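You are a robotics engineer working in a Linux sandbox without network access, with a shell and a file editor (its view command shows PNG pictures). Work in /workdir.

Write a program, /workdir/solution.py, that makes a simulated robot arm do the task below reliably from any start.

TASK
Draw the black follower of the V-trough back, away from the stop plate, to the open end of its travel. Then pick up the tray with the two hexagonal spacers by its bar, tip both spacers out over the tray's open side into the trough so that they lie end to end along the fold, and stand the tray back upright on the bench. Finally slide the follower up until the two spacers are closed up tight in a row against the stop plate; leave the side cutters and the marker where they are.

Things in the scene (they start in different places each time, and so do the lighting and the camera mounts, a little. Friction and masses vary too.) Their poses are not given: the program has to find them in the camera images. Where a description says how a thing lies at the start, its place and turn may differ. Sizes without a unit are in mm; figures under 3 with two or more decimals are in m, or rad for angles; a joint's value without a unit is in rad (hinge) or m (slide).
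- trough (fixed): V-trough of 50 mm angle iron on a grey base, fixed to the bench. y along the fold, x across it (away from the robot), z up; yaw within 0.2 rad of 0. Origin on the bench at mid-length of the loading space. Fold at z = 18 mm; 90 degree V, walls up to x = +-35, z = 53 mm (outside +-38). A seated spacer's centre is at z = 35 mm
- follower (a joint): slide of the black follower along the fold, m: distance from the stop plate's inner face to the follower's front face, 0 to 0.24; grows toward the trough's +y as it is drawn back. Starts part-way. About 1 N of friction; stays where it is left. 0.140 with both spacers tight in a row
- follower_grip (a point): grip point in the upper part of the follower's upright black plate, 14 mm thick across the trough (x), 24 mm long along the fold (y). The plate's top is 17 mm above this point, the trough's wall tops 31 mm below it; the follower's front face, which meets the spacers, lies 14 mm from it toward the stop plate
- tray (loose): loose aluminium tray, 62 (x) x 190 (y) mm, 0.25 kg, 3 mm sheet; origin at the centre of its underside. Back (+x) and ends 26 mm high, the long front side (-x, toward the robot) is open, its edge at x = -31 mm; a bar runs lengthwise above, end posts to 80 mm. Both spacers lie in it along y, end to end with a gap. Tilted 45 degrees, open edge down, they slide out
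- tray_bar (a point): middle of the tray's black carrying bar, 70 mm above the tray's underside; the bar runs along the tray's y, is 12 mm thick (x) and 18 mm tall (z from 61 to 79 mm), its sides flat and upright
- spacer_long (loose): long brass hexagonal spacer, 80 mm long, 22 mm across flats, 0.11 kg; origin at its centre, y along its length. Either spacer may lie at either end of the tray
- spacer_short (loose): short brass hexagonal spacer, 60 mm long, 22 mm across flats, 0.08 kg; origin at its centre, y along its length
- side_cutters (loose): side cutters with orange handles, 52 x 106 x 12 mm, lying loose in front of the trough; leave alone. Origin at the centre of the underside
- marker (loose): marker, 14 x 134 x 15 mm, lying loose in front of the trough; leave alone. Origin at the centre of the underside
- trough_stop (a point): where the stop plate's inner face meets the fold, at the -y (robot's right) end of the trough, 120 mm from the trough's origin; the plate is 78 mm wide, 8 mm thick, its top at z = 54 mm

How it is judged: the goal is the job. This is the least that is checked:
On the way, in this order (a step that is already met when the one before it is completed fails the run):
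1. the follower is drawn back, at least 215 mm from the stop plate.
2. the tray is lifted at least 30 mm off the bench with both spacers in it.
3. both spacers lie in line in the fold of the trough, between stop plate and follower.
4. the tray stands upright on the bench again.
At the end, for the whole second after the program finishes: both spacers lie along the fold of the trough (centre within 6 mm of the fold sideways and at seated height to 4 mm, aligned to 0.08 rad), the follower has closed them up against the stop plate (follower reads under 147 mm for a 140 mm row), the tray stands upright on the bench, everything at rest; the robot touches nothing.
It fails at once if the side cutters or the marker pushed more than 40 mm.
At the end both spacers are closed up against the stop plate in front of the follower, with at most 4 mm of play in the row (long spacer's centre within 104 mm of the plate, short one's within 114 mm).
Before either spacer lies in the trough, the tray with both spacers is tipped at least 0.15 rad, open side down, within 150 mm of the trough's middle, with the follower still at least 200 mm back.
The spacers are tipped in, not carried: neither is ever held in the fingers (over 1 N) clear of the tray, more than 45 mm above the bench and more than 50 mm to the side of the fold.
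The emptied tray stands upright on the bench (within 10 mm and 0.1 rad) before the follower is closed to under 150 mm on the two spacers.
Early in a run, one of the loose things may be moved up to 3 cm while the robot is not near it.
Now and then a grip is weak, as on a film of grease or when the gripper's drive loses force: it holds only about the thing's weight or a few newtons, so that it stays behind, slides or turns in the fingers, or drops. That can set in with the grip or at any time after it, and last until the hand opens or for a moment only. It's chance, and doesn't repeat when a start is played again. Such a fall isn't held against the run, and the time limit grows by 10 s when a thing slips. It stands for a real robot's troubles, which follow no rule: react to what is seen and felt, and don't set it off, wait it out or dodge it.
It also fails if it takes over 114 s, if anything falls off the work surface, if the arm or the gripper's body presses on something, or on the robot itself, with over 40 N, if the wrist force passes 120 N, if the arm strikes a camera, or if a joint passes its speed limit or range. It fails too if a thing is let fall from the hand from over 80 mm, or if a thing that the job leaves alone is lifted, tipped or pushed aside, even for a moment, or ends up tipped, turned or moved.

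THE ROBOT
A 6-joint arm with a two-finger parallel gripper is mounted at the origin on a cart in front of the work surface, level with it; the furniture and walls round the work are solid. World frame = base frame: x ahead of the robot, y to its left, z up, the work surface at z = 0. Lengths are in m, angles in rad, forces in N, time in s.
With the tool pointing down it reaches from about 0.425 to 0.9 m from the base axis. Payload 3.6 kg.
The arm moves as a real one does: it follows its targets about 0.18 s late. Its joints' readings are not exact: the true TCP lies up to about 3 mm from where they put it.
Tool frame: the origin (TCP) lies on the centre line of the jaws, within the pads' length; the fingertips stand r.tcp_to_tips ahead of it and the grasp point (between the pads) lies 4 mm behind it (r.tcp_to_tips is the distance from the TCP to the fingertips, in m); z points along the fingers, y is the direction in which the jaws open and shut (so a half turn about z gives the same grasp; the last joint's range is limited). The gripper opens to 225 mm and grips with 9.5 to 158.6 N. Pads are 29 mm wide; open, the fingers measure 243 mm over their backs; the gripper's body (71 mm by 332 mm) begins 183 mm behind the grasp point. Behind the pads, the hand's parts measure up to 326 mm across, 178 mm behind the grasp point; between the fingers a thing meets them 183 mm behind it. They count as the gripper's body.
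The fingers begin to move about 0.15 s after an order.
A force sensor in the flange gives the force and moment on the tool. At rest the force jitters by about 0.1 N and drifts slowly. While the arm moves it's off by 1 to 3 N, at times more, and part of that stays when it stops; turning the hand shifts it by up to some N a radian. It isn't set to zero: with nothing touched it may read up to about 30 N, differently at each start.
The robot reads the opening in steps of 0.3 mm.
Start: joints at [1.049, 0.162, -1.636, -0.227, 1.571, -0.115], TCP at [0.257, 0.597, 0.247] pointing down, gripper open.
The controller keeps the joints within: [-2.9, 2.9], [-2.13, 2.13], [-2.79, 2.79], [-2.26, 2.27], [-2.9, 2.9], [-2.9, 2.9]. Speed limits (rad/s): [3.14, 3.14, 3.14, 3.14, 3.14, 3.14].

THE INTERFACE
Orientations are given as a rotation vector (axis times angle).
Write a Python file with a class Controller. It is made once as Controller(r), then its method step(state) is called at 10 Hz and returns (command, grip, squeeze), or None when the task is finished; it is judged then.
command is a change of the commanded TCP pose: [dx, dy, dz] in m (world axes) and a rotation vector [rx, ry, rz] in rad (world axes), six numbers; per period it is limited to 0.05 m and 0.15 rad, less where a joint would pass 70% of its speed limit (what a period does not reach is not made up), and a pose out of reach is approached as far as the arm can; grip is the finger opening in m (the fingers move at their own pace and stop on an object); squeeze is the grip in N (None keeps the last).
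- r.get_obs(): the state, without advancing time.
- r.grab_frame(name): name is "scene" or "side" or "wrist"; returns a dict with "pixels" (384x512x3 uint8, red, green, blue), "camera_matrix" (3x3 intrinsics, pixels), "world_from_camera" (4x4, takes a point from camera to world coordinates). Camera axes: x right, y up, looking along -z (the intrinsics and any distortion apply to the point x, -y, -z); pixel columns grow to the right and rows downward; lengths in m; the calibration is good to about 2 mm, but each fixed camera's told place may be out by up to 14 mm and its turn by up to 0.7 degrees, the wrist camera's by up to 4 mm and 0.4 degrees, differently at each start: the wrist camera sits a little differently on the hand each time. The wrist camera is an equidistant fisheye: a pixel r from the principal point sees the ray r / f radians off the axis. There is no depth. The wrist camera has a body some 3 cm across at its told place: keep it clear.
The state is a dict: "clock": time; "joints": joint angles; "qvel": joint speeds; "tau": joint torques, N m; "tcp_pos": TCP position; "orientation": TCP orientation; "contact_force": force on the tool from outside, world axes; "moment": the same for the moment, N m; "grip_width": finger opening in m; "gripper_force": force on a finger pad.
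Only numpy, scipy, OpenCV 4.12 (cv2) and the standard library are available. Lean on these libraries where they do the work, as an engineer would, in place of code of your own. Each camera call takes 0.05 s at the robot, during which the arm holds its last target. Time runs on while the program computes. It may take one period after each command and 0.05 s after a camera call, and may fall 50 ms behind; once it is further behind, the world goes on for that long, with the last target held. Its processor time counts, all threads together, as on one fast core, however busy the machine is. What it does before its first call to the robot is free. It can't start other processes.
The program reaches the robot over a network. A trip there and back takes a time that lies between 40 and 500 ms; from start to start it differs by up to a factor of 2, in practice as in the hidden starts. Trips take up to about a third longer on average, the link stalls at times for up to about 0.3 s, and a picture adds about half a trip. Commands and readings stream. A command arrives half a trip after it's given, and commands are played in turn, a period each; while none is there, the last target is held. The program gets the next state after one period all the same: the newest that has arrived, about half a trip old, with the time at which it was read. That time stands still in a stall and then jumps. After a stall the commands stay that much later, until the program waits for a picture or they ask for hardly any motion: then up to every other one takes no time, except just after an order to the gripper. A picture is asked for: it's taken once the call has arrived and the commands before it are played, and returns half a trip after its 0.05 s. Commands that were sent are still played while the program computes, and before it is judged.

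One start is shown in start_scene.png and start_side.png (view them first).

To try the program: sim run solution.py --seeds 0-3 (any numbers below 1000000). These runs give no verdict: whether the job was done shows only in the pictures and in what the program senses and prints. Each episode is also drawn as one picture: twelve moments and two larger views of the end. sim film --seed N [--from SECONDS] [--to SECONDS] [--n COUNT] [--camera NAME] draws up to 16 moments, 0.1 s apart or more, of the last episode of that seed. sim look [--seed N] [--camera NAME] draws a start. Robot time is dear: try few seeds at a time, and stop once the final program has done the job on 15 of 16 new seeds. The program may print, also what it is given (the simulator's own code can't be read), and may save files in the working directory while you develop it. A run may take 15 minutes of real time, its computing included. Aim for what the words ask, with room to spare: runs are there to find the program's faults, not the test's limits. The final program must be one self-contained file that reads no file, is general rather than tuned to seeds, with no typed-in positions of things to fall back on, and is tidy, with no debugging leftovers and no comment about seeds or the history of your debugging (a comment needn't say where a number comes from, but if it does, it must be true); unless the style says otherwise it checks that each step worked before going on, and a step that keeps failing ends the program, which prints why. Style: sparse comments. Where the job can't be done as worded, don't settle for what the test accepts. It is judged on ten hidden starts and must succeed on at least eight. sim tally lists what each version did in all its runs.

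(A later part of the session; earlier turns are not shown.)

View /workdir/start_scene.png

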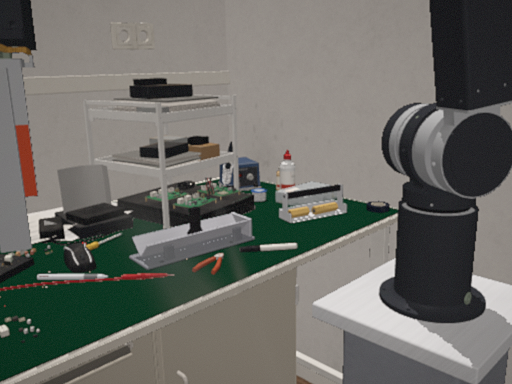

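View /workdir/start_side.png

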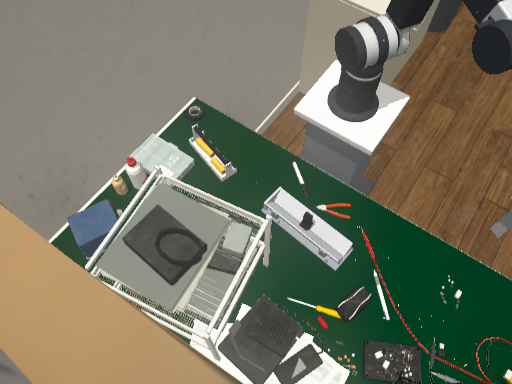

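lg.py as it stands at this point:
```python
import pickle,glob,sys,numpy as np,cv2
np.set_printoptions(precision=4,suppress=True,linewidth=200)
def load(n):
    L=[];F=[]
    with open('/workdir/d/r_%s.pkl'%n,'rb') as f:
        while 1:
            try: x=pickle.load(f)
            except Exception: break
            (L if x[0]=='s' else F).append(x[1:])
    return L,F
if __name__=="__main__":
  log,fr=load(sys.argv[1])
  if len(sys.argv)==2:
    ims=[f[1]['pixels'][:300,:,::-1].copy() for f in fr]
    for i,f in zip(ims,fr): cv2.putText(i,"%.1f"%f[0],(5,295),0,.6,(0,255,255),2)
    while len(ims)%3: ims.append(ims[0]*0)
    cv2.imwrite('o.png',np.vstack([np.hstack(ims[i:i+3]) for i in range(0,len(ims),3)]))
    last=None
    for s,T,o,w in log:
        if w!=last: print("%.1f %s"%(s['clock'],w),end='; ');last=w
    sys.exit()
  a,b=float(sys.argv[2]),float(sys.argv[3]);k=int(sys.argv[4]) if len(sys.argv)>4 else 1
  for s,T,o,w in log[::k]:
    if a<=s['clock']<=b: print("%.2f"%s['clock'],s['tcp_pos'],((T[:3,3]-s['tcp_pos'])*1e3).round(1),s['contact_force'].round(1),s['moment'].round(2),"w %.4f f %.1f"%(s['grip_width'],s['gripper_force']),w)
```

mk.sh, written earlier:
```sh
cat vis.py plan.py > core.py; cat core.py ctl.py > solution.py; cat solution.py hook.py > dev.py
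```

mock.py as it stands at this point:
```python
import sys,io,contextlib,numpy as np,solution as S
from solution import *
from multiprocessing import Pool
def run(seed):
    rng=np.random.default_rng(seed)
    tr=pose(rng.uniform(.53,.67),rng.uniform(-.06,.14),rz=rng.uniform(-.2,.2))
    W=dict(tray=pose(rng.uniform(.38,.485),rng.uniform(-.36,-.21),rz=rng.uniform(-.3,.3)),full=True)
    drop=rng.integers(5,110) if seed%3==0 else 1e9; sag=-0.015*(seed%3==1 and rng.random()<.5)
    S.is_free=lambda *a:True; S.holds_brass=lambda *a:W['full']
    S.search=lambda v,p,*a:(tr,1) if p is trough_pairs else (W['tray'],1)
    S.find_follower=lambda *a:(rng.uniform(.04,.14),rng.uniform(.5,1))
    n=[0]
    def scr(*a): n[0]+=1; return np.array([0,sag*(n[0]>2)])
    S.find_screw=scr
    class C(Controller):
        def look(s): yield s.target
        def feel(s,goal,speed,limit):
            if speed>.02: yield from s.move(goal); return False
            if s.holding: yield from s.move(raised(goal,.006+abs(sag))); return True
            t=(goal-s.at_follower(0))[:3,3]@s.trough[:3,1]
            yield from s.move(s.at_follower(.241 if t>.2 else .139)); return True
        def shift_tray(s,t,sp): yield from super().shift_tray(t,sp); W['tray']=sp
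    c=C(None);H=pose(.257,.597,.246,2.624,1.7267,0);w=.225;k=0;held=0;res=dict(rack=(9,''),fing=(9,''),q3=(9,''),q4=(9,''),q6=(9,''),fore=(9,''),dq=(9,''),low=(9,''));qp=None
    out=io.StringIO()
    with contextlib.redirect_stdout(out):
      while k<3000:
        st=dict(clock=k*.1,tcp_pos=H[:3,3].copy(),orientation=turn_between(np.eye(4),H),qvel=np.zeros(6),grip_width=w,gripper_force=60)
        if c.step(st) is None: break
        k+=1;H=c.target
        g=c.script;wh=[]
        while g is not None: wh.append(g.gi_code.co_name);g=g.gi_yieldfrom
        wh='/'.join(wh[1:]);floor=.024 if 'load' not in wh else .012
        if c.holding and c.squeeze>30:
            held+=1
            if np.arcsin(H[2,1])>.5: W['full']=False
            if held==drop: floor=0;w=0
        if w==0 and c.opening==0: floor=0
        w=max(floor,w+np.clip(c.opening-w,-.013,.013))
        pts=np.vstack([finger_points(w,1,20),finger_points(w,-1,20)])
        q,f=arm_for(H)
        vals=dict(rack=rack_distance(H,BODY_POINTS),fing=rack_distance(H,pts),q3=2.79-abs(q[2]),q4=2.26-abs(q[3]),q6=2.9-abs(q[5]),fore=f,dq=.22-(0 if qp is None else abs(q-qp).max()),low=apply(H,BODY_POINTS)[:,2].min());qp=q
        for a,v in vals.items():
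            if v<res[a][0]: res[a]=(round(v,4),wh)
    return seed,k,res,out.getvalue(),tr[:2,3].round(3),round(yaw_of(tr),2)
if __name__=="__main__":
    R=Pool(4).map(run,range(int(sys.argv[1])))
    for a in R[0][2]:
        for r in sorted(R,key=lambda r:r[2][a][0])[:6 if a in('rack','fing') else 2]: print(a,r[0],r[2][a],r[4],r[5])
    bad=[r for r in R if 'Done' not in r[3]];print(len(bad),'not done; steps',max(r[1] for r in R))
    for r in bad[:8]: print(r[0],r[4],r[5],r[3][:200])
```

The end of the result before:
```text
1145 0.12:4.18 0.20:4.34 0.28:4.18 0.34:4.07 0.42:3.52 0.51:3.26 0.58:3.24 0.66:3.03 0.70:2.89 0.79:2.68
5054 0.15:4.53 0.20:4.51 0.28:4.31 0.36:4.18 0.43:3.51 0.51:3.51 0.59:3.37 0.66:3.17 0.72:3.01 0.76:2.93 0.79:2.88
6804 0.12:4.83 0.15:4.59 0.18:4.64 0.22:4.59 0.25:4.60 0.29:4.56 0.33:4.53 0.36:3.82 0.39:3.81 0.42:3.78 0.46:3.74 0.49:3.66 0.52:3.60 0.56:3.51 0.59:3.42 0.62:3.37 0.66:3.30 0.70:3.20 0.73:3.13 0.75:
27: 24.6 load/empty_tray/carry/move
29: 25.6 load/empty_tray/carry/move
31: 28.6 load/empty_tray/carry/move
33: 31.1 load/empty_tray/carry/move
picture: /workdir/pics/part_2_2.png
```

```bash
cd /workdir; cat solution.py; awk 'length>110' solution.py | wc -l
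```

```text
"""Load two hexagonal spacers from a tray into a V-trough and close them up."""
import itertools

import cv2
import numpy as np
from scipy.optimize import minimize
from scipy.spatial.transform import Rotation

MM = 1e-3


class Setback(Exception):
    """A step did not work, and may be tried again."""


def pose(x=0.0, y=0.0, z=0.0, rx=0.0, ry=0.0, rz=0.0):
    """Turn by the rotation vector (rx, ry, rz), at the place (x, y, z)."""
    T = np.eye(4)
    T[:3, :3] = cv2.Rodrigues(np.array([rx, ry, rz], float))[0]
    T[:3, 3] = x, y, z
    return T


def turn_between(A, B):
    return Rotation.from_matrix(B[:3, :3] @ A[:3, :3].T).as_rotvec()


def blend(A, B, u):
    T = pose(0, 0, 0, *u * turn_between(A, B)) @ A
    T[:3, 3] = A[:3, 3] + u * (B[:3, 3] - A[:3, 3])
    return T


def raised(T, height):
    return pose(z=height) @ T


def apply(T, points):
    return np.asarray(points) @ T[:3, :3].T + T[:3, 3]


inv = np.linalg.inv


def yaw_of(T):
    return np.arctan2(-T[0, 1], T[1, 1])


def gap(A, B):
    """Distance and angle between two poses."""
    return np.linalg.norm(A[:3, 3] - B[:3, 3]), np.linalg.norm(turn_between(A, B))


# ---------------------------------------------------------------- vision

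# Boxes as (low corner, high corner). The tray's last box is its black bar.
TRAY_BOXES = MM * np.array([
    [(-31, -95, 0), (31, 95, 3)], [(28, -95, 0), (31, 95, 26)],
    [(-31, -95, 0), (31, -92, 26)], [(-31, 92, 0), (31, 95, 26)],
    [(-12, -95, 0), (12, -92, 80)], [(-12, 92, 0), (12, 95, 80)],
    [(-6, -92, 61), (6, 92, 79)]])
FOLLOWER_BOXES = MM * np.array([[(-7, 2, 45), (7, 26, 101)], [(-16, 0, 38), (16, 28, 48)]])
# Edges as (start, end, direction from the bright side to the dark side).
TROUGH_EDGES = [
    ((-37.5, -128, 52), (-37.5, 148, 52), (-1, 0, 0)),
    ((37.5, -128, 52), (37.5, 148, 52), (1, 0, 0)),
    ((-45, -130, 2), (-45, 150, 2), (-1, 0, 0)),
    ((-39, -128, 54), (39, -128, 54), (0, -1, 0)),
    ((-35, 148, 53), (0, 148, 18), (0, 1, 0)),
    ((35, 148, 53), (0, 148, 18), (0, 1, 0))]


class View:
    """One fisheye wrist picture, with the robot's own hand masked out."""

    def __init__(self, frame, mount, opening):
        self.rgb = frame["pixels"]
        self.K = frame["camera_matrix"]
        self.camera = frame["world_from_camera"]
        self.hand = self.camera @ inv(mount)
        self.hidden = np.zeros(self.rgb.shape[:2], np.uint8)
        self.hidden[268:] = 1
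        for side in (-1, 1):
            finger = finger_points(opening, side, 2)
            hull = cv2.convexHull(self.project(apply(self.hand, finger)).astype(np.int32))
            cv2.fillConvexPoly(self.hidden, hull, 1)
        self.hidden = cv2.dilate(self.hidden, np.ones((7, 7), np.uint8))
        shades = np.log(cv2.GaussianBlur(np.float32(self.rgb), (0, 0), 0.7) + 40)
        self.unmasked_red, green, _ = cv2.split(shades)
        self.red = np.where(self.hidden, np.nan, self.unmasked_red)
        self.green = np.where(self.hidden, np.nan, green)

    def project(self, points):
        T = self.camera.astype(np.float32)
        x, y, z = np.moveaxis((np.float32(points) - T[:3, 3]) @ T[:3, :3], -1, 0)
        r = np.sqrt(x * x + y * y) + 1e-9
        scale = float(self.K[0, 0]) * np.arctan2(r, -z) / r
        return np.stack([float(self.K[0, 2]) + scale * x, float(self.K[1, 2]) - scale * y], -1)

    def sample(self, image, points):
        uv = self.project(points)
        values = cv2.remap(image, uv.reshape(-1, *uv.shape[-2:]), None, cv2.INTER_LINEAR,
                           borderValue=np.nan)
        return values.reshape(uv.shape[:-1] + image.shape[2:])

    def contrast(self, image, bright, dark, scale=0.5):
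        """Mean agreement, -1 to 1, of the picture with bright/dark point pairs."""
        step = self.sample(image, bright) - self.sample(image, dark)
        return np.nan_to_num(np.tanh(step / scale)).mean(-1)

    def eye(self, T):
        return apply(inv(T), self.camera[:3, 3])


def first_box(boxes, eye, points):
    """Index of the first box on the ray from the eye through each point, or -1."""
    t = (boxes[None] - eye) / (points - eye + 1e-12)[:, None, None]
    enter, leave = t.min(2).max(-1), t.max(2).min(-1)
    enter[enter > leave] = np.inf
    return np.where(np.isfinite(enter.min(1)), enter.argmin(1), -1)


def outline_pairs(boxes, n_solid, eye, reach, spacing):
    """Point pairs (on, off) that straddle the outline of the first n_solid boxes."""
    inner, outer = [], []
    for box, axis, a, b in itertools.product(boxes, range(3), (0, 1), (0, 1)):
        i, j = (axis + 1) % 3, (axis + 2) % 3
        if ((eye[i] > box[a, i]) == a) == ((eye[j] > box[b, j]) == b):
            continue
        along = np.arange(box[0, axis] + spacing / 2, box[1, axis], spacing)
        points = np.zeros((len(along), 3))
        points[:, axis], points[:, i], points[:, j] = along, box[a, i], box[b, j]
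        normal = np.cross(np.eye(3)[axis], points - eye)
        normal *= reach / np.linalg.norm(normal, axis=1, keepdims=True)
        inner.append(points - normal)
        outer.append(points + normal)
    sides = np.array([np.vstack(inner), np.vstack(outer)])
    hit = np.array([first_box(boxes, eye, side) for side in sides])
    solid = (hit >= 0) & (hit < n_solid)
    keep = np.flatnonzero(solid[0] != solid[1])
    on = solid[1, keep].astype(int)
    return sides[on, keep], sides[1 - on, keep]


def tray_pairs(eye, reach, spacing):
    return outline_pairs(TRAY_BOXES, len(TRAY_BOXES) - 1, eye, reach, spacing)


def trough_pairs(eye, reach, spacing):
    bright, dark = [], []
    for a, b, out in TROUGH_EDGES:
        count = int(np.linalg.norm(np.subtract(a, b)) * MM / spacing) + 1
        points = MM * np.linspace(a, b, 2 * count + 1)[1::2]
        bright.append(points - reach * np.array(out))
        dark.append(points + reach * np.array(out))
    return np.vstack(bright), np.vstack(dark)


def refine(view, pairs, T, free, reaches=(3.5 * MM, 1.3 * MM)):
    """Polish the pose T along the free axes (0-5: x, y, z, rx, ry, rz of the thing)."""
    def moved(values):
        delta = np.zeros(6)
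        delta[free] = values
        return T @ pose(*delta * [1, 1, 1, 10, 10, 10])

    for reach in reaches:
        bright, dark = pairs(view.eye(T), reach, 4 * MM)

        def cost(values):
            M = moved(values)
            return -view.contrast(view.red, apply(M, bright), apply(M, dark))

        simplex = np.vstack([np.zeros(len(free)), reach * np.eye(len(free))])
        best = minimize(cost, simplex[0], method="Nelder-Mead",
                        options=dict(initial_simplex=simplex, xatol=2e-4, fatol=2e-3))
        T = moved(best.x)
    return T, -best.fun


def search(view, pairs, xs, ys, yaws):
    """Best pose, and its score, of a thing that stands on the bench within the given ranges."""
    grid = np.float32([(x, y, 0) for x in np.arange(*xs, 6 * MM) for y in np.arange(*ys, 7 * MM)])
    bright, dark = pairs(view.eye(pose(*grid.mean(0))), 4 * MM, 14 * MM)
    found = []
    for yaw in np.arange(*yaws, 0.05):
        turn = pose(rz=yaw)
        scores = view.contrast(view.red, grid[:, None] + np.float32(apply(turn, bright)),
                               grid[:, None] + np.float32(apply(turn, dark)))
        found.append((scores.max(), pose(*grid[scores.argmax()], rz=yaw)))
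    found.sort(key=lambda f: -f[0])
    T, _ = max((refine(view, pairs, T, [0, 1, 5]) for _, T in found[:3]), key=lambda f: f[1])
    # The long sides dominate the score, so the ends get a scan of their own.
    bright, dark = pairs(view.eye(T), 2.5 * MM, 4 * MM)
    slid = [T @ pose(y=y) for y in np.arange(-0.05, 0.05, 2 * MM)]
    T = max(slid, key=lambda M: view.contrast(view.red, apply(M, bright), apply(M, dark)))
    return refine(view, pairs, T, [0, 1, 5], reaches=(1.3 * MM,))


def find_follower(view, trough):
    """Distance of the follower from the stop plate."""
    travels = np.arange(0, 0.244, 2 * MM)
    scores = []
    for travel in travels:
        T = trough @ pose(y=travel - 0.12)
        if len(scores) % 15 == 0:
            dark, bright = outline_pairs(FOLLOWER_BOXES, 2, view.eye(T), 2.5 * MM, 3 * MM)
        scores.append(view.contrast(view.green, apply(T, bright), apply(T, dark)))
    return travels[np.argmax(scores)], max(scores)


def find_screw(view, held):
    """Offset (x, z) of the dark screw head on the +y post of a tray at `held` in the hand, or None."""
    xs, zs = np.arange(-20, 20.1, 0.5), np.arange(-40, 32.1, 0.5)
    post = MM * np.stack(np.broadcast_arrays(xs, 96, 70 + zs[:, None]), -1)
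    patch = view.sample(view.unmasked_red, apply(view.hand @ held, post))
    template = np.float32(np.clip(np.hypot(*np.mgrid[-15:16, -15:16]) / 2 - 4, 0, 1))
    _, score, _, (i, j) = cv2.minMaxLoc(cv2.matchTemplate(patch, template, cv2.TM_CCOEFF_NORMED))
    return MM * np.array([xs[i + 15], zs[j + 15]]) if score > 0.85 else None


def holds_brass(view, tray):
    hsv = cv2.cvtColor(view.rgb, cv2.COLOR_RGB2HSV)
    brass = cv2.inRange(hsv, (14, 70, 70), (34, 255, 255)) * (view.hidden == 0)
    points = MM * np.array([[(x, y, 18) for x in range(-34, 34)] for y in range(-95, 95)])
    rows = np.count_nonzero(view.sample(np.float32(brass), apply(tray, points)) > 127, axis=1)
    return np.count_nonzero(rows >= 3) > 25


def is_free(view, tray, spot):
    """Whether the tray, now at `tray`, would find bare bench at `spot`."""
    points = apply(spot, [(x, y, 0) for x in np.linspace(-0.04, 0.04, 11)
                          for y in np.linspace(-0.104, 0.104, 27)])
    r, g, b = view.sample(view.rgb.astype(np.float32), points).T
    bench = g > np.maximum(r, b) + 5
    padded = TRAY_BOXES + [[-4 * MM], [4 * MM]]
    own = first_box(padded, view.eye(tray), apply(inv(tray), points)) >= 0
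    return np.count_nonzero(~bench & ~own) <= 2


# ---------------------------------------------------------------- planning

SHOULDER, UPPER_ARM, FOREARM = 0.2799, 0.4294, 0.3445
SIDE_OFFSET, WRIST, TOOL = 0.0748, 0.2409, 0.3798
HAND_BODY = np.array([(-0.036, -0.166, -0.30), (0.036, 0.166, -0.182)])
HAND_CAMERA = np.array([(0.06, -0.045, -0.31), (0.10, 0.0, -0.265)])
# Keep-out boxes round the shelves of the rack, the fixed furniture behind the trough.
RACK = pose(0.675, 0.103, rz=0.175)
RACK_SHELVES = np.array([[(0.011, -0.31, 0.132), (0.3, -0.018, 0.17)],
                         [(0.022, -0.31, 0.17), (0.3, -0.018, 0.23)],
                         [(0.008, -0.31, 0.27), (0.3, -0.018, 0.32)],
                         [(0.035, -0.31, 0.32), (0.3, -0.018, 0.41)]])

# An upright hand would fold the elbow past its limit when the tray is tipped toward the robot.
LEAN = 1.05
TIP_ANGLE = 0.79
CARRY_HEIGHT = 0.066
EDGE_PAST_FOLD = 0.012
FULL_TRAVEL, ROW_LENGTH = 0.24, 0.14
BAR_WIDTH, FOLLOWER_WIDTH = 0.012, 0.024


def surface_points(box, spacing=0.015):
    axes = [np.linspace(lo, hi, int((hi - lo) / spacing) + 2) for lo, hi in box.T]
    points = np.array(list(itertools.product(*axes)))
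    return points[(points == box[:, None]).any((0, 2))]


def finger_points(opening, side, count):
    """Points along the four long edges of a tapered finger."""
    tip, root = ([(x * half, side * (opening / 2 + y), z) for x in (-1, 1) for y in (0, thick)]
                 for z, half, thick in ((0.008, 0.0145, 0.009), (-0.182, 0.02, 0.034)))
    return np.linspace(tip, root, count).reshape(-1, 3)


BODY_POINTS = np.vstack([surface_points(HAND_BODY), surface_points(HAND_CAMERA)])
FINGER_POINTS = np.vstack([finger_points(BAR_WIDTH, side, 20) for side in (-1, 1)])
TRAY_POINTS = np.vstack([surface_points(box, 0.03) for box in TRAY_BOXES])


def distance_to(box, points):
    outside = np.maximum(np.maximum(box[0] - points, points - box[1]), 0)
    return np.sqrt(np.einsum("ij,ij->i", outside, outside).min())


def rack_distance(T, points):
    points = apply(inv(RACK) @ T, points)
    return min(distance_to(box, points) for box in RACK_SHELVES)


def rack_room(hand):
    """1 at the margin kept from the rack: 12 mm for the hand's body, 7 mm for the fingers."""
    return min(rack_distance(hand, BODY_POINTS) / 0.012, rack_distance(hand, FINGER_POINTS) / 0.007)


def arm_for(hand):
    """Joint angles for a hand pose, and the distance from the forearm's axis to the hand's body."""
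    centre = hand[:3, 3] - TOOL * hand[:3, 2]
    q1 = np.arctan2(centre[1], centre[0]) - np.arcsin(SIDE_OFFSET / np.hypot(*centre[:2]))
    local = pose(z=-SHOULDER, rz=-q1) @ hand
    axis = local[:3, 2]
    pitch, q5 = np.arctan2(-axis[2], axis[0]), np.arccos(-axis[1])
    end = local[:3, 3] - TOOL * axis - WRIST * np.array([np.sin(pitch), 0, np.cos(pitch)])
    end[1] = 0
    cosine = (end @ end - UPPER_ARM ** 2 - FOREARM ** 2) / (2 * UPPER_ARM * FOREARM)
    bend = np.arccos(np.clip(cosine, -1, 1))
    q2 = (np.arctan2(end[0], end[2])
          - np.arctan2(FOREARM * np.sin(bend), UPPER_ARM + FOREARM * np.cos(bend)))
    flange = pose(rz=-q5) @ pose(ry=-pitch) @ local
    q6 = -np.arctan2(flange[0, 0], flange[2, 0])
    elbow = UPPER_ARM * np.array([np.sin(q2), 0, np.cos(q2)])
    forearm = apply(inv(local), np.linspace(elbow, end, 20))
    return np.array([q1, q2, -bend, pitch - q2 - bend, q5, q6]), distance_to(HAND_BODY, forearm)


def room(hand):
    """Room to the nearest limit: 0 at the limit, 1 or more when there is plenty."""
    joints, clearance = arm_for(hand)
    return min((2.79 - abs(joints[2])) / 0.15, (2.26 - abs(joints[3])) / 0.2,
               (clearance - 0.065) / 0.02, rack_room(hand))


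def room_along(hands, count=5):
    """Least room on the way from the first pose, itself not counted, through the others."""
    return min(room(blend(A, B, (i + 1) / count)) for A, B in zip(hands, hands[1:]) for i in range(count))


def first_roomy(options, measure):
    """The first option with plenty of room, or else the one with the most."""
    best, most = None, 0.3
    for option in options:
        amount = measure(option)
        if amount >= 1:
            return option
        if amount > most:
            best, most = option, amount
    if best is None:
        raise Setback("there is no room for the move between the rack and the arm's limits")
    return best


def pointing_down(x, y, z, yaw=0.0, tilt=0.0):
    return pose(x, y, z, rz=yaw) @ pose(ry=-tilt) @ pose(rx=np.pi)


def backed_off(hand):
    return hand @ pose(z=-0.055)


def bar_grasp(lean, offset=0.0):
    """Hand pose in the tray's frame: jaws across the bar, leaning toward the tray's +y."""
    return pose(0, offset, 0.07, rx=-lean) @ pointing_down(0, 0, -0.01, yaw=np.pi / 2)


def follower_grasp(trough, travel, tilt):
    """Jaws along the fold, so that the pads push the follower rather than hold it by friction."""
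    return trough @ pointing_down(-0.002, travel - 0.106, 0.08, tilt=tilt)


def plan_follower_tilt(trough):
    def measure(tilt):
        a, b = (follower_grasp(trough, travel, tilt) for travel in (0, FULL_TRAVEL))
        return room_along([a, b, backed_off(b), backed_off(a), a], 7)
< truncated lines 363-418 >
...44, 0.42), (0, 0.02), (0, -0.1, 0.1, 0.2)),
                     key=lambda o: -o[0] + o[1] + 0.2 * abs(o[2]))
    return lay_out(first_roomy(options, measure))


def plan_pick_up(view, tray, grasp):
    """Nearest free place from which the leaning hand can take the tray."""
    def measure(spot):
        amount = min(room(raised(spot, height) @ grasp) for height in (0, 0.035, CARRY_HEIGHT + 0.015))
        if spot is tray:
            return amount
        return amount - 0.2 if amount > 0.5 and all(is_free(view, tray, blend(tray, spot, u)) for u in (0.5, 1)) else 0

    x, y = tray[:2, 3]
    shifts = sorted(itertools.product((0, 0.02, -0.02, 0.04, -0.04, 0.06), (0, 0.02, -0.02, 0.04),
                                      np.arange(-0.35, -0.04, 0.05)),
                    key=lambda s: np.hypot(*s[:2]) + 0.1 * abs(s[2] - yaw_of(tray)))
    return first_roomy([tray] + [pose(x + dx, y + dy, rz=yaw) for dx, dy, yaw in shifts], measure)


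# ---------------------------------------------------------------- control

PLAY = 0.001
HOVER_HEIGHT = 0.035
UNSEEN_SLIP = -0.012
TROUGH_VIEW = pointing_down(0.48, 0.06, 0.19, tilt=0.1)
TRAY_VIEW_Y = -0.31


class Dropped(Setback):
    """The tray has left the fingers."""


class Controller:
    def __init__(self, r):
        self.robot = r
        self.state = self.target = self.mount = None
        self.opening, self.squeeze = 0.1, 20.0
        self.trough = self.travel = self.tilt = self.tipping = None
        self.holding = self.tipped = False
        self.tray_y = TRAY_VIEW_Y
        self.script = self.job()

    def step(self, state):
        self.state = state
        if self.target is None:
            self.target = self.hand()
        try:
            goal = next(self.script)
        except StopIteration:
            return None
        except Setback as why:
            print(f"Giving up: {why}")
            return None
        command = np.r_[goal[:3, 3] - self.target[:3, 3], turn_between(self.target, goal)]
        self.target = goal
        return command, self.opening, self.squeeze

    # ------------------------------------------------------------ primitives

    def hand(self):
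        return pose(*self.state["tcp_pos"], *self.state["orientation"])

    def wait(self, periods):
        for _ in range(periods):
            yield self.target

    def settle(self):
        for _ in range(25):
            distance, turn = gap(self.hand(), self.target)
            if distance < 2 * MM and turn < 0.006 and np.abs(self.state["qvel"]).max() < 0.02:
                return
            yield self.target

    def move(self, *goals, speed=0.4, turn_rate=1.2):
        """Run smoothly through the goals, within speed and joint-speed limits."""
        stops = [self.target, *goals]
        poses = [blend(A, B, u / 6) for A, B in zip(stops, goals) for u in range(6)] + [goals[-1]]
        joints = np.array([arm_for(T)[0] for T in poses])
        steps = np.array([gap(A, B) for A, B in zip(poses, poses[1:])])
        times = np.max([steps[:, 0] / speed, steps[:, 1] / turn_rate,
                        np.abs(np.diff(joints, axis=0)).max(1) / 1.5], axis=0) + 1e-6
        elapsed = np.r_[0, np.cumsum(times)]
        ramp = np.arange(int(np.ceil(elapsed[-1] / 0.1)) + 3)
        rate = np.minimum(np.minimum(ramp + 1, ramp[::-1] + 1), 4)
        for done in np.cumsum(rate) / rate.sum():
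            place = np.interp(done * elapsed[-1], elapsed, np.arange(len(poses)))
            i = min(int(place), len(poses) - 2)
            yield blend(poses[i], poses[i + 1], place - i)
            self.check_holding()

    def check_holding(self):
        if self.holding and self.state["grip_width"] < BAR_WIDTH / 2:
            raise Dropped("the tray left the fingers")

    def travel_to(self, goal):
        """Move with an empty hand, round the rack if need be."""
        detours = [[pose(x=-back, z=0.03) @ end] for back in (0.05, 0.1, 0.15)
                   for end in (self.target, goal)]
        via = first_roomy([[]] + detours, lambda way: room_along([self.target, *way, goal], 10))
        for stop in [*via, goal]:
            yield from self.move(stop)

    def set_jaws(self, opening, squeeze=None):
        """Work the fingers, and return their opening once they have stopped."""
        self.opening, self.squeeze = opening, squeeze or self.squeeze
        before = self.state["grip_width"]
        seen = []
        while len(seen) < 50:
            yield self.target
            clock, width = self.state["clock"], self.state["grip_width"]
            seen.append((clock, width))
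            earlier = [w for t, w in seen if t < clock - 0.15]
            stopped = earlier and abs(earlier[-1] - width) < 0.5 * MM
            if abs(width - opening) < 4 * MM or (stopped and abs(width - before) > 3 * MM):
                break
        return self.state["grip_width"]

    def let_go(self, away=None):
        """Open the jaws and withdraw, straight up unless told otherwise."""
        self.holding = False
        yield from self.set_jaws(0.05)
        yield from self.move(raised(self.target, 0.055) if away is None else away)

    def look(self):
        yield from self.wait(3)
        if self.mount is None:
            yield from self.settle()
        frame = self.robot.grab_frame("wrist")
        self.state = self.robot.get_obs()
        if self.mount is None:
            self.mount = inv(self.hand()) @ frame["world_from_camera"]
        return View(frame, self.mount, self.state["grip_width"])

    def feel(self, goal, speed, limit):
        """Move straight toward goal, and stop where `limit` N resist. Returns whether they did."""
        yield from self.settle()
        readings = []
        for _ in range(3):
            yield self.target
            readings.append(self.state["contact_force"])
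        start, rest = self.target, np.mean(readings, axis=0)
        way = goal[:3, 3] - start[:3, 3]
        length = np.linalg.norm(way)
        periods = int(np.ceil(length / speed / 0.1))
        for i in range(1, periods + 9):
            yield blend(start, goal, min(i / periods, 1))
            if (rest - self.state["contact_force"]) @ way / length > limit:
                yield blend(start, goal, (self.state["tcp_pos"] - start[:3, 3]) @ way / length ** 2)
                return True
        return False

    # ------------------------------------------------------------ the job

    def job(self):
        for action, tries in ((self.survey, 2), (self.draw_back, 3), (self.load, 4), (self.close_up, 3)):
            for left in reversed(range(tries)):
                try:
                    yield from action()
                    break
                except Setback as why:
                    print(f"{action.__name__} at {self.state['clock']:.0f} s: {why}")
                    if not left:
                        raise
        print(f"Done: the row against the stop plate measures {self.travel / MM:.1f} mm.")

    def survey(self):
        yield from self.move(TROUGH_VIEW)
        view = yield from self.look()
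        self.trough, score = search(view, trough_pairs, (0.48, 0.72), (-0.11, 0.2), (-0.25, 0.26))
        if score < 0.3:
            raise Setback("the trough was not found")
        self.tilt = plan_follower_tilt(self.trough)
        travel, score = find_follower(view, self.trough)
        self.travel = travel if score > 0.75 else None

    def at_follower(self, travel):
        return follower_grasp(self.trough, travel, self.tilt)

    def take_follower(self):
        # Where dark clutter hides the follower, the jaws straddle its whole travel and gather it in.
        known = self.travel is not None
        self.opening = 0.07 if known else 0.22
        grasp = self.at_follower(self.travel if known else FULL_TRAVEL / 2)
        yield from self.travel_to(backed_off(grasp))
        yield from self.set_jaws(self.opening)
        yield from self.move(grasp, speed=0.15)
        yield from self.wait(1)
        width = yield from self.set_jaws(0.0, 10.0)
        if abs(width - FOLLOWER_WIDTH) > 4 * MM:
            self.travel = None
            yield from self.let_go(backed_off(grasp))
            raise Setback("the fingers missed the follower")
        # Clamped, the follower would bind the arm to its slide; with a little play it is only pushed.
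        self.opening = width + 2 * PLAY
        yield from self.wait(2)

    def leave_follower(self, direction):
        self.travel = (self.target - self.at_follower(0))[:3, 3] @ self.trough[:3, 1] - direction * PLAY
        yield from self.let_go(backed_off(self.target))

    def draw_back(self):
        yield from self.take_follower()
        yield from self.move(self.at_follower(FULL_TRAVEL - 0.014), speed=0.15)
        stopped = yield from self.feel(self.at_follower(FULL_TRAVEL + 0.014), 0.007, 4.0)
        yield from self.leave_follower(1)
        if not stopped:
            raise Setback("the end of the follower's travel was not felt")
        self.trough = self.trough @ pose(y=self.travel - FULL_TRAVEL)
        self.travel = FULL_TRAVEL
        self.tipping = plan_tipping(self.trough)

    def find_tray(self):
        for step in (0, -0.14, 0.14):
            y = np.clip(self.tray_y + step, TRAY_VIEW_Y, 0.1)
            yield from self.travel_to(pointing_down(0.45, y, 0.2, yaw=np.pi / 2))
            yield from self.set_jaws(0.1)
            view = yield from self.look()
            tray, score = search(view, tray_pairs, (0.34, 0.56), (y - 0.09, y + 0.16), (-0.5, 0.51))
            if score > 0.58:
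                self.tray_y = tray[1, 3] - 0.04
                return view, tray
        raise Setback("no upright tray was found on the bench")

    def grip_bar(self, squeeze):
        width = yield from self.set_jaws(0.0, squeeze)
        if abs(width - BAR_WIDTH) > 3 * MM:
            yield from self.let_go()
            raise Setback("the fingers missed the bar")
        self.holding = True

    def shift_tray(self, tray, spot):
        upright = bar_grasp(0)
        yield from self.move(backed_off(tray @ upright))
        yield from self.move(tray @ upright, speed=0.15)
        yield from self.wait(1)
        yield from self.grip_bar(20.0)
        yield from self.move(*[T @ upright for T in (raised(tray, 0.008), raised(spot, 0.008), spot)],
                             speed=0.08, turn_rate=0.7)
        self.holding = False
        yield from self.wait(2)
        yield from self.set_jaws(0.05)

    def take_tray(self, tray, spot, grasp):
        """Grip the bar with the leaning hand. Returns the tray's pose in the hand, as the camera sees it."""
        self.opening = 0.05
        if spot is tray:
            yield from self.travel_to(raised(tray, 0.045) @ grasp)
        else:
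            yield from self.shift_tray(tray, spot)
        yield from self.move(spot @ grasp, speed=0.15)
        screw = find_screw((yield from self.look()), inv(grasp))
        if screw is None or np.abs(screw).max() > 9 * MM:
            yield from self.let_go()
            raise Setback("the tray is not where the hand expected it")
        yield from self.grip_bar(60.0)
        return inv(grasp) @ pose(z=screw[1])

    def slippage(self, held):
        """How far the tray's near end has risen (+) or sunk (-) in the fingers."""
        screw = find_screw((yield from self.look()), held)
        self.check_holding()
        slip = UNSEEN_SLIP if screw is None else screw[1]
        if abs(slip) < 4.5 * MM:
            return 0.0
        print(f"The tray has slipped by {slip / MM:.0f} mm." if screw is not None
              else "The tray cannot be seen in the hand.")
        return slip

    def put_down(self, spot, grasp, slip):
        yield from self.move(raised(spot, min(0.005 + 2 * abs(slip), HOVER_HEIGHT + abs(slip))) @ grasp, speed=0.1)
        yield from self.feel(raised(spot, -0.006) @ grasp, 0.008, 4.0)
        yield from self.let_go()

    def carry(self, trays, grasp, slip=0.0, **pace):
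        """Take the tray through the given poses, higher by as much as it has slipped."""
        yield from self.move(*[T @ raised(grasp, abs(slip)) for T in trays], **pace)

    def empty_tray(self, view, tray):
        tipping, grasp = self.tipping
        spot = plan_pick_up(view, tray, grasp)
        above, aside = plan_carry(spot, tipping[0], grasp)
        hover = raised(spot, HOVER_HEIGHT)
        held = yield from self.take_tray(tray, spot, grasp)

        yield from self.carry([hover], grasp, speed=0.1)
        slip = yield from self.slippage(held)
        if slip or self.state["gripper_force"] < self.squeeze / 2:
            yield from self.put_down(spot, grasp, slip)
            raise Setback("the grip on the bar did not hold")
        yield from self.carry([above], grasp, speed=0.15)
        yield from self.carry([aside], grasp, speed=0.25)
        slip = yield from self.slippage(held)

        # A tray that has only sunk can still be tipped; one that has swung is taken back.
        if slip <= 0:
            self.tipped = True
            # If the edge comes over the fold late, a brisk tip keeps the spacers aboard until it does.
            late = apply(inv(self.trough) @ tipping[2], (-0.031, 0, 0))[0] < -0.002
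            yield from self.carry(tipping, grasp, slip, speed=0.1, turn_rate=0.8 if late else 0.35)
            slip = yield from self.slippage(held)
            yield from self.carry([*tipping[-2::-1], aside], grasp, slip, speed=0.2, turn_rate=0.7)
        yield from self.carry([above], grasp, slip, speed=0.25)
        yield from self.carry([hover], grasp, slip, speed=0.15)
        slip = yield from self.slippage(held)
        yield from self.put_down(spot, grasp, slip)

    def load(self):
        view, tray = yield from self.find_tray()
        if holds_brass(view, tray):
            try:
                yield from self.empty_tray(view, tray)
            except Dropped:
                self.holding, self.tray_y = False, self.state["tcp_pos"][1] - 0.06
                ways = [pose(x=-back, z=0.055) @ self.target for back in (0, 0.03)]
                yield from self.move(max(ways, key=room))
                raise
            view, tray = yield from self.find_tray()
            if holds_brass(view, tray):
                raise Setback("the tray is not empty yet")
        if not self.tipped:
            raise Setback("the spacers are not in the tray")

    def close_up(self):
        yield from self.take_follower()
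        stopped = yield from self.feel(self.at_follower(ROW_LENGTH + 0.008), 0.025, 8.0)
        if not stopped:
            stopped = yield from self.feel(self.at_follower(ROW_LENGTH - 0.01), 0.006, 6.0)
        yield from self.leave_follower(-1)
        if not stopped:
            raise Setback("the follower did not meet a row of two spacers")
        if abs(self.travel - ROW_LENGTH) > 3 * MM:
            raise Setback(f"the follower stopped {self.travel / MM:.0f} mm from the stop plate")
        yield from self.settle()
2
```

```bash
cd /workdir; python3 - <<'E'
s=open('vis.py').read()
s=s.replace("bright, dark, scale=0.5):","bright, dark):").replace("step / scale","step / 0.5")
a=s.index("def refine(");b=s.index("def search(")
s=s[:a]+'''def refine(view, pairs, T, reaches=(3.5 * MM, 1.3 * MM)):
    """Polish the place and yaw of T. Returns the pose and its score."""
    def moved(values):
        return T @ pose(values[0], values[1], rz=10 * values[2])

    def cost(values):
        M = moved(values)
        return -view.contrast(view.red, apply(M, bright), apply(M, dark))

    for reach in reaches:
        bright, dark = pairs(view.eye(T), reach, 4 * MM)
        simplex = np.vstack([np.zeros(3), reach * np.eye(3)])
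        best = minimize(cost, simplex[0], method="Nelder-Mead",
                        options=dict(initial_simplex=simplex, xatol=2e-4, fatol=2e-3))
        T = moved(best.x)
    return T, -best.fun


'''+s[b:]
s=s.replace("T, [0, 1, 5]","T")
s=s[:s.index("def is_free")]+'''def clutter(view, tray, spot):
    """Share of the tray's footprint at `spot` that shows neither bare bench nor the tray, now at `tray`."""
    points = apply(spot, [(x, y, 0) for x in np.linspace(-0.04, 0.04, 11)
                          for y in np.linspace(-0.104, 0.104, 27)])
    r, g, b = view.sample(view.rgb, points).T.astype(int)
    bench = g > np.maximum(r, b) + 5
    padded = TRAY_BOXES + [[-4 * MM], [4 * MM]]
    own = first_box(padded, view.eye(tray), apply(inv(tray), points)) >= 0
    return np.mean(~bench & ~own)
'''
s=s.replace("        self.hidden[268:] = 1\n","        self.hidden[BODY_ROW:] = 1\n").replace('''

class View:''','''BODY_ROW = 268  # The gripper's body fills the wrist picture from this row down.


class View:''')
open('vis.py','w').write(s)
p=open('plan.py').read()
a=p.index("def plan_pick_up")
p=p[:a]+'''def plan_pick_up(view, tray, grasp):
    """Nearest free place from which the leaning hand can take the tray."""
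    def measure(spot):
        amount = min(room(raised(spot, height) @ grasp) for height in (0, CARRY_HEIGHT + 0.015))
        if spot is tray:
            return amount
        if amount < 0.6 or clutter(view, tray, spot) > 0.007:
            return 0
        return min(amount - 0.2, 1.02 - 3 * clutter(view, tray, blend(tray, spot, 0.5)))

    x, y = tray[:2, 3]
    steps = (0, 0.02, -0.02, 0.04, -0.04, 0.06, 0.08)
    shifts = sorted(itertools.product(steps, steps, np.arange(-0.35, -0.04, 0.05)),
                    key=lambda s: np.hypot(*s[:2]) + 0.1 * abs(s[2] - yaw_of(tray)))
    return first_roomy([tray] + [pose(x + dx, y + dy, rz=yaw) for dx, dy, yaw in shifts], measure)
'''
open('plan.py','w').write(p)
c=open('ctl.py').read()
c=c.replace("        self.tipping = plan_tipping(self.trough)\n","").replace("self.tilt = self.tipping = None","self.tilt = None").replace("tipping, grasp = self.tipping","tipping, grasp = plan_tipping(self.trough)")
c=c.replace("self.set_jaws(0.1)","self.set_jaws(0.15)")
c=c.replace('''        yield from self.move(raised(spot, min(0.005 + 2 * abs(slip), HOVER_HEIGHT + abs(slip))) @ grasp, speed=0.1)
''','''        height = min(0.005 + 2 * abs(slip), HOVER_HEIGHT + abs(slip))
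        yield from self.move(raised(spot, height) @ grasp, speed=0.1)
''')
c=c.replace('''        yield from self.move(backed_off(tray @ upright))
''','''        yield from self.move(backed_off(tray @ upright))
        yield from self.set_jaws(0.05)
''')
open('ctl.py','w').write(c)
m=open('mock.py').read().replace("S.is_free=lambda *a:True","S.clutter=lambda *a:0");open('mock.py','w').write(m)
E
sh mk.sh; cat > t8.py <<'E'
from lg import *
from core import *
import time
log,fr=load('1377');M=inv(fr[0][2])@fr[0][1]['world_from_camera']
F=fr[1][1];v=View(F,M,.1);T,sc=search(v,tray_pairs,(.34,.56),(-.4,-.15),(-.5,.51));print(T[:2,3],sc)
m=v.hidden.copy();m[268:]=0
cv2.fillConvexPoly(m,cv2.convexHull(v.project(apply(T,TRAY_POINTS)).astype(np.int32)),1);m=cv2.dilate(m,np.ones((5,5),np.uint8))
F=dict(F,pixels=F['pixels'].copy());F['pixels'][m>0]=(0,70,40);c=v.project(np.array([.37,-.415,.01])).astype(int);cv2.circle(F['pixels'],tuple(map(int,c)),25,(20,20,40),-1)
v=View(F,M,.15);rng=np.random.default_rng(0);res=[]
for i in range(150):
    tray=pose(rng.uniform(.38,.485),rng.uniform(-.36,-.21),rz=rng.uniform(-.3,.3));g=bar_grasp(LEAN,rng.choice([0,.015,.03]));t=time.process_time()
    try: sp=plan_pick_up(v,tray,g);res.append((room(sp@g),gap(sp,tray)[0],time.process_time()-t,clutter(v,tray,blend(tray,sp,.5)),sp[1,3]))
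    except Setback: print('FAIL',tray[:2,3],yaw_of(tray))
print(np.min(res,0),np.max(res,0))
E
export OMP_NUM_THREADS=1; python3 t8.py; python3 mock.py 400 | awk '!s[$1]++'; awk 'length>110' solution.py; sed -n '/^def plan_follower_tilt/,/^def plan_pick_up/p' solution.py
```

```text
[ 0.4544 -0.3514] 0.7296738028526306
[ 1.053   0.      0.0133  0.     -0.349 ] [ 2.9169  0.0894  0.4445  0.0034 -0.2104]
rack 82 (np.float64(0.0105), 'load/empty_tray/carry/move') [0.67  0.111] -0.11
fing 201 (np.float64(0.0065), 'load/empty_tray/carry/move') [0.669 0.047] -0.0
q3 372 (np.float64(0.0941), 'load/empty_tray/take_tray/move') [0.628 0.069] -0.12
q4 176 (np.float64(0.1884), 'load/empty_tray/slippage/look') [ 0.657 -0.03 ] 0.17
q6 131 (np.float64(0.1744), 'load/empty_tray/take_tray/shift_tray/shift_tray/move') [0.621 0.06 ] 0.01
fore 182 (np.float64(0.0784), 'load/empty_tray/take_tray/travel_to/move') [0.553 0.004] -0.01
dq 242 (np.float64(0.0667), 'load/find_tray/travel_to/move') [0.542 0.114] -0.03
low 0 (np.float64(0.0486), 'load/empty_tray/carry/move') [ 0.619 -0.006] -0.18
0 not done; steps 499
def plan_follower_tilt(trough):
    def measure(tilt):
        a, b = (follower_grasp(trough, travel, tilt) for travel in (0, FULL_TRAVEL))
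        return room_along([a, b, backed_off(b), backed_off(a), a], 7)
    return first_roomy((0.2, 0.3, 0.4), measure)


def plan_tipping(trough):
    """Tray poses from just tilted to fully tipped, and the leaning grasp that reaches them.

    The open edge is kept just beyond the fold. Where the rack is in the way, the tray is skewed or
    shifted a little, or its edge only advances as the tilt takes the fingers away from the rack.
    """
    def lay_out(skew, shift, offset):
        grasp, trays, cost = bar_grasp(LEAN, offset), [], 0
        frame, edge = trough @ pose(y=shift, rz=skew), EDGE_PAST_FOLD
        for angle, weight in ((TIP_ANGLE, 300), (0.6, 300), (0.45, 300), (0.32, 200), (0.21, 80), (0.1, 10)):
            while True:
                height = np.interp(edge - max(0.3 - angle, 0) / 10, [-0.004, 0.008], [0.064, 0.057])
                tray = frame @ pose(edge, 0, height, ry=-angle) @ pose(x=0.031)
                if rack_room(tray @ grasp) >= 1 and rack_distance(tray, TRAY_POINTS) > 0.006:
                    break
                edge -= 0.003
                if edge < -0.1 + 0.2 * min(angle, 0.35):
                    return np.inf, None
            spare = room(tray @ grasp)
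            if spare < 0.3:
                return np.inf, None
            cost += weight * (EDGE_PAST_FOLD - edge) + 10 * max(1 - spare, 0)
            trays.insert(0, tray)
        return cost, (trays, grasp)

    def oddness(option):
        return sum((value / scale) ** 2 for value, scale in zip(option, (0.07, 0.014, 0.025)))

    least, best = np.inf, None
    options = itertools.product(np.linspace(-0.12, 0.2, 9), (0, 0.012), (0, 0.015, 0.03))
    for option in sorted(options, key=oddness):
        if oddness(option) > least:
            break
        cost, plan = lay_out(*option)
        if cost + oddness(option) < least:
            least, best = cost + oddness(option), plan
    if best is None:
        raise Setback("there is no room to tip the tray between the rack and the arm's limits")
    return best


def plan_carry(start, entry, grasp):
    """Tray poses that take the wide hand past the front of the rack before moving out to the trough."""
    def lay_out(option):
        x, ahead, turn = option
        yaw = yaw_of(entry)
        y = entry[1, 3] + ahead + max(np.tan(yaw) * (x - entry[0, 3]), 0)
        return raised(start, CARRY_HEIGHT), pose(x, y, CARRY_HEIGHT, rz=yaw + turn)

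    def measure(option):
        return room_along([T @ grasp for T in (*lay_out(option), entry)], 9)

    options = sorted(itertools.product((0.5, 0.48, 0.46, 0.44, 0.42), (0, 0.02), (0, -0.1, 0.1, 0.2)),
                     key=lambda o: -o[0] + o[1] + 0.2 * abs(o[2]))
    return lay_out(first_roomy(options, measure))


def plan_pick_up(view, tray, grasp):
```

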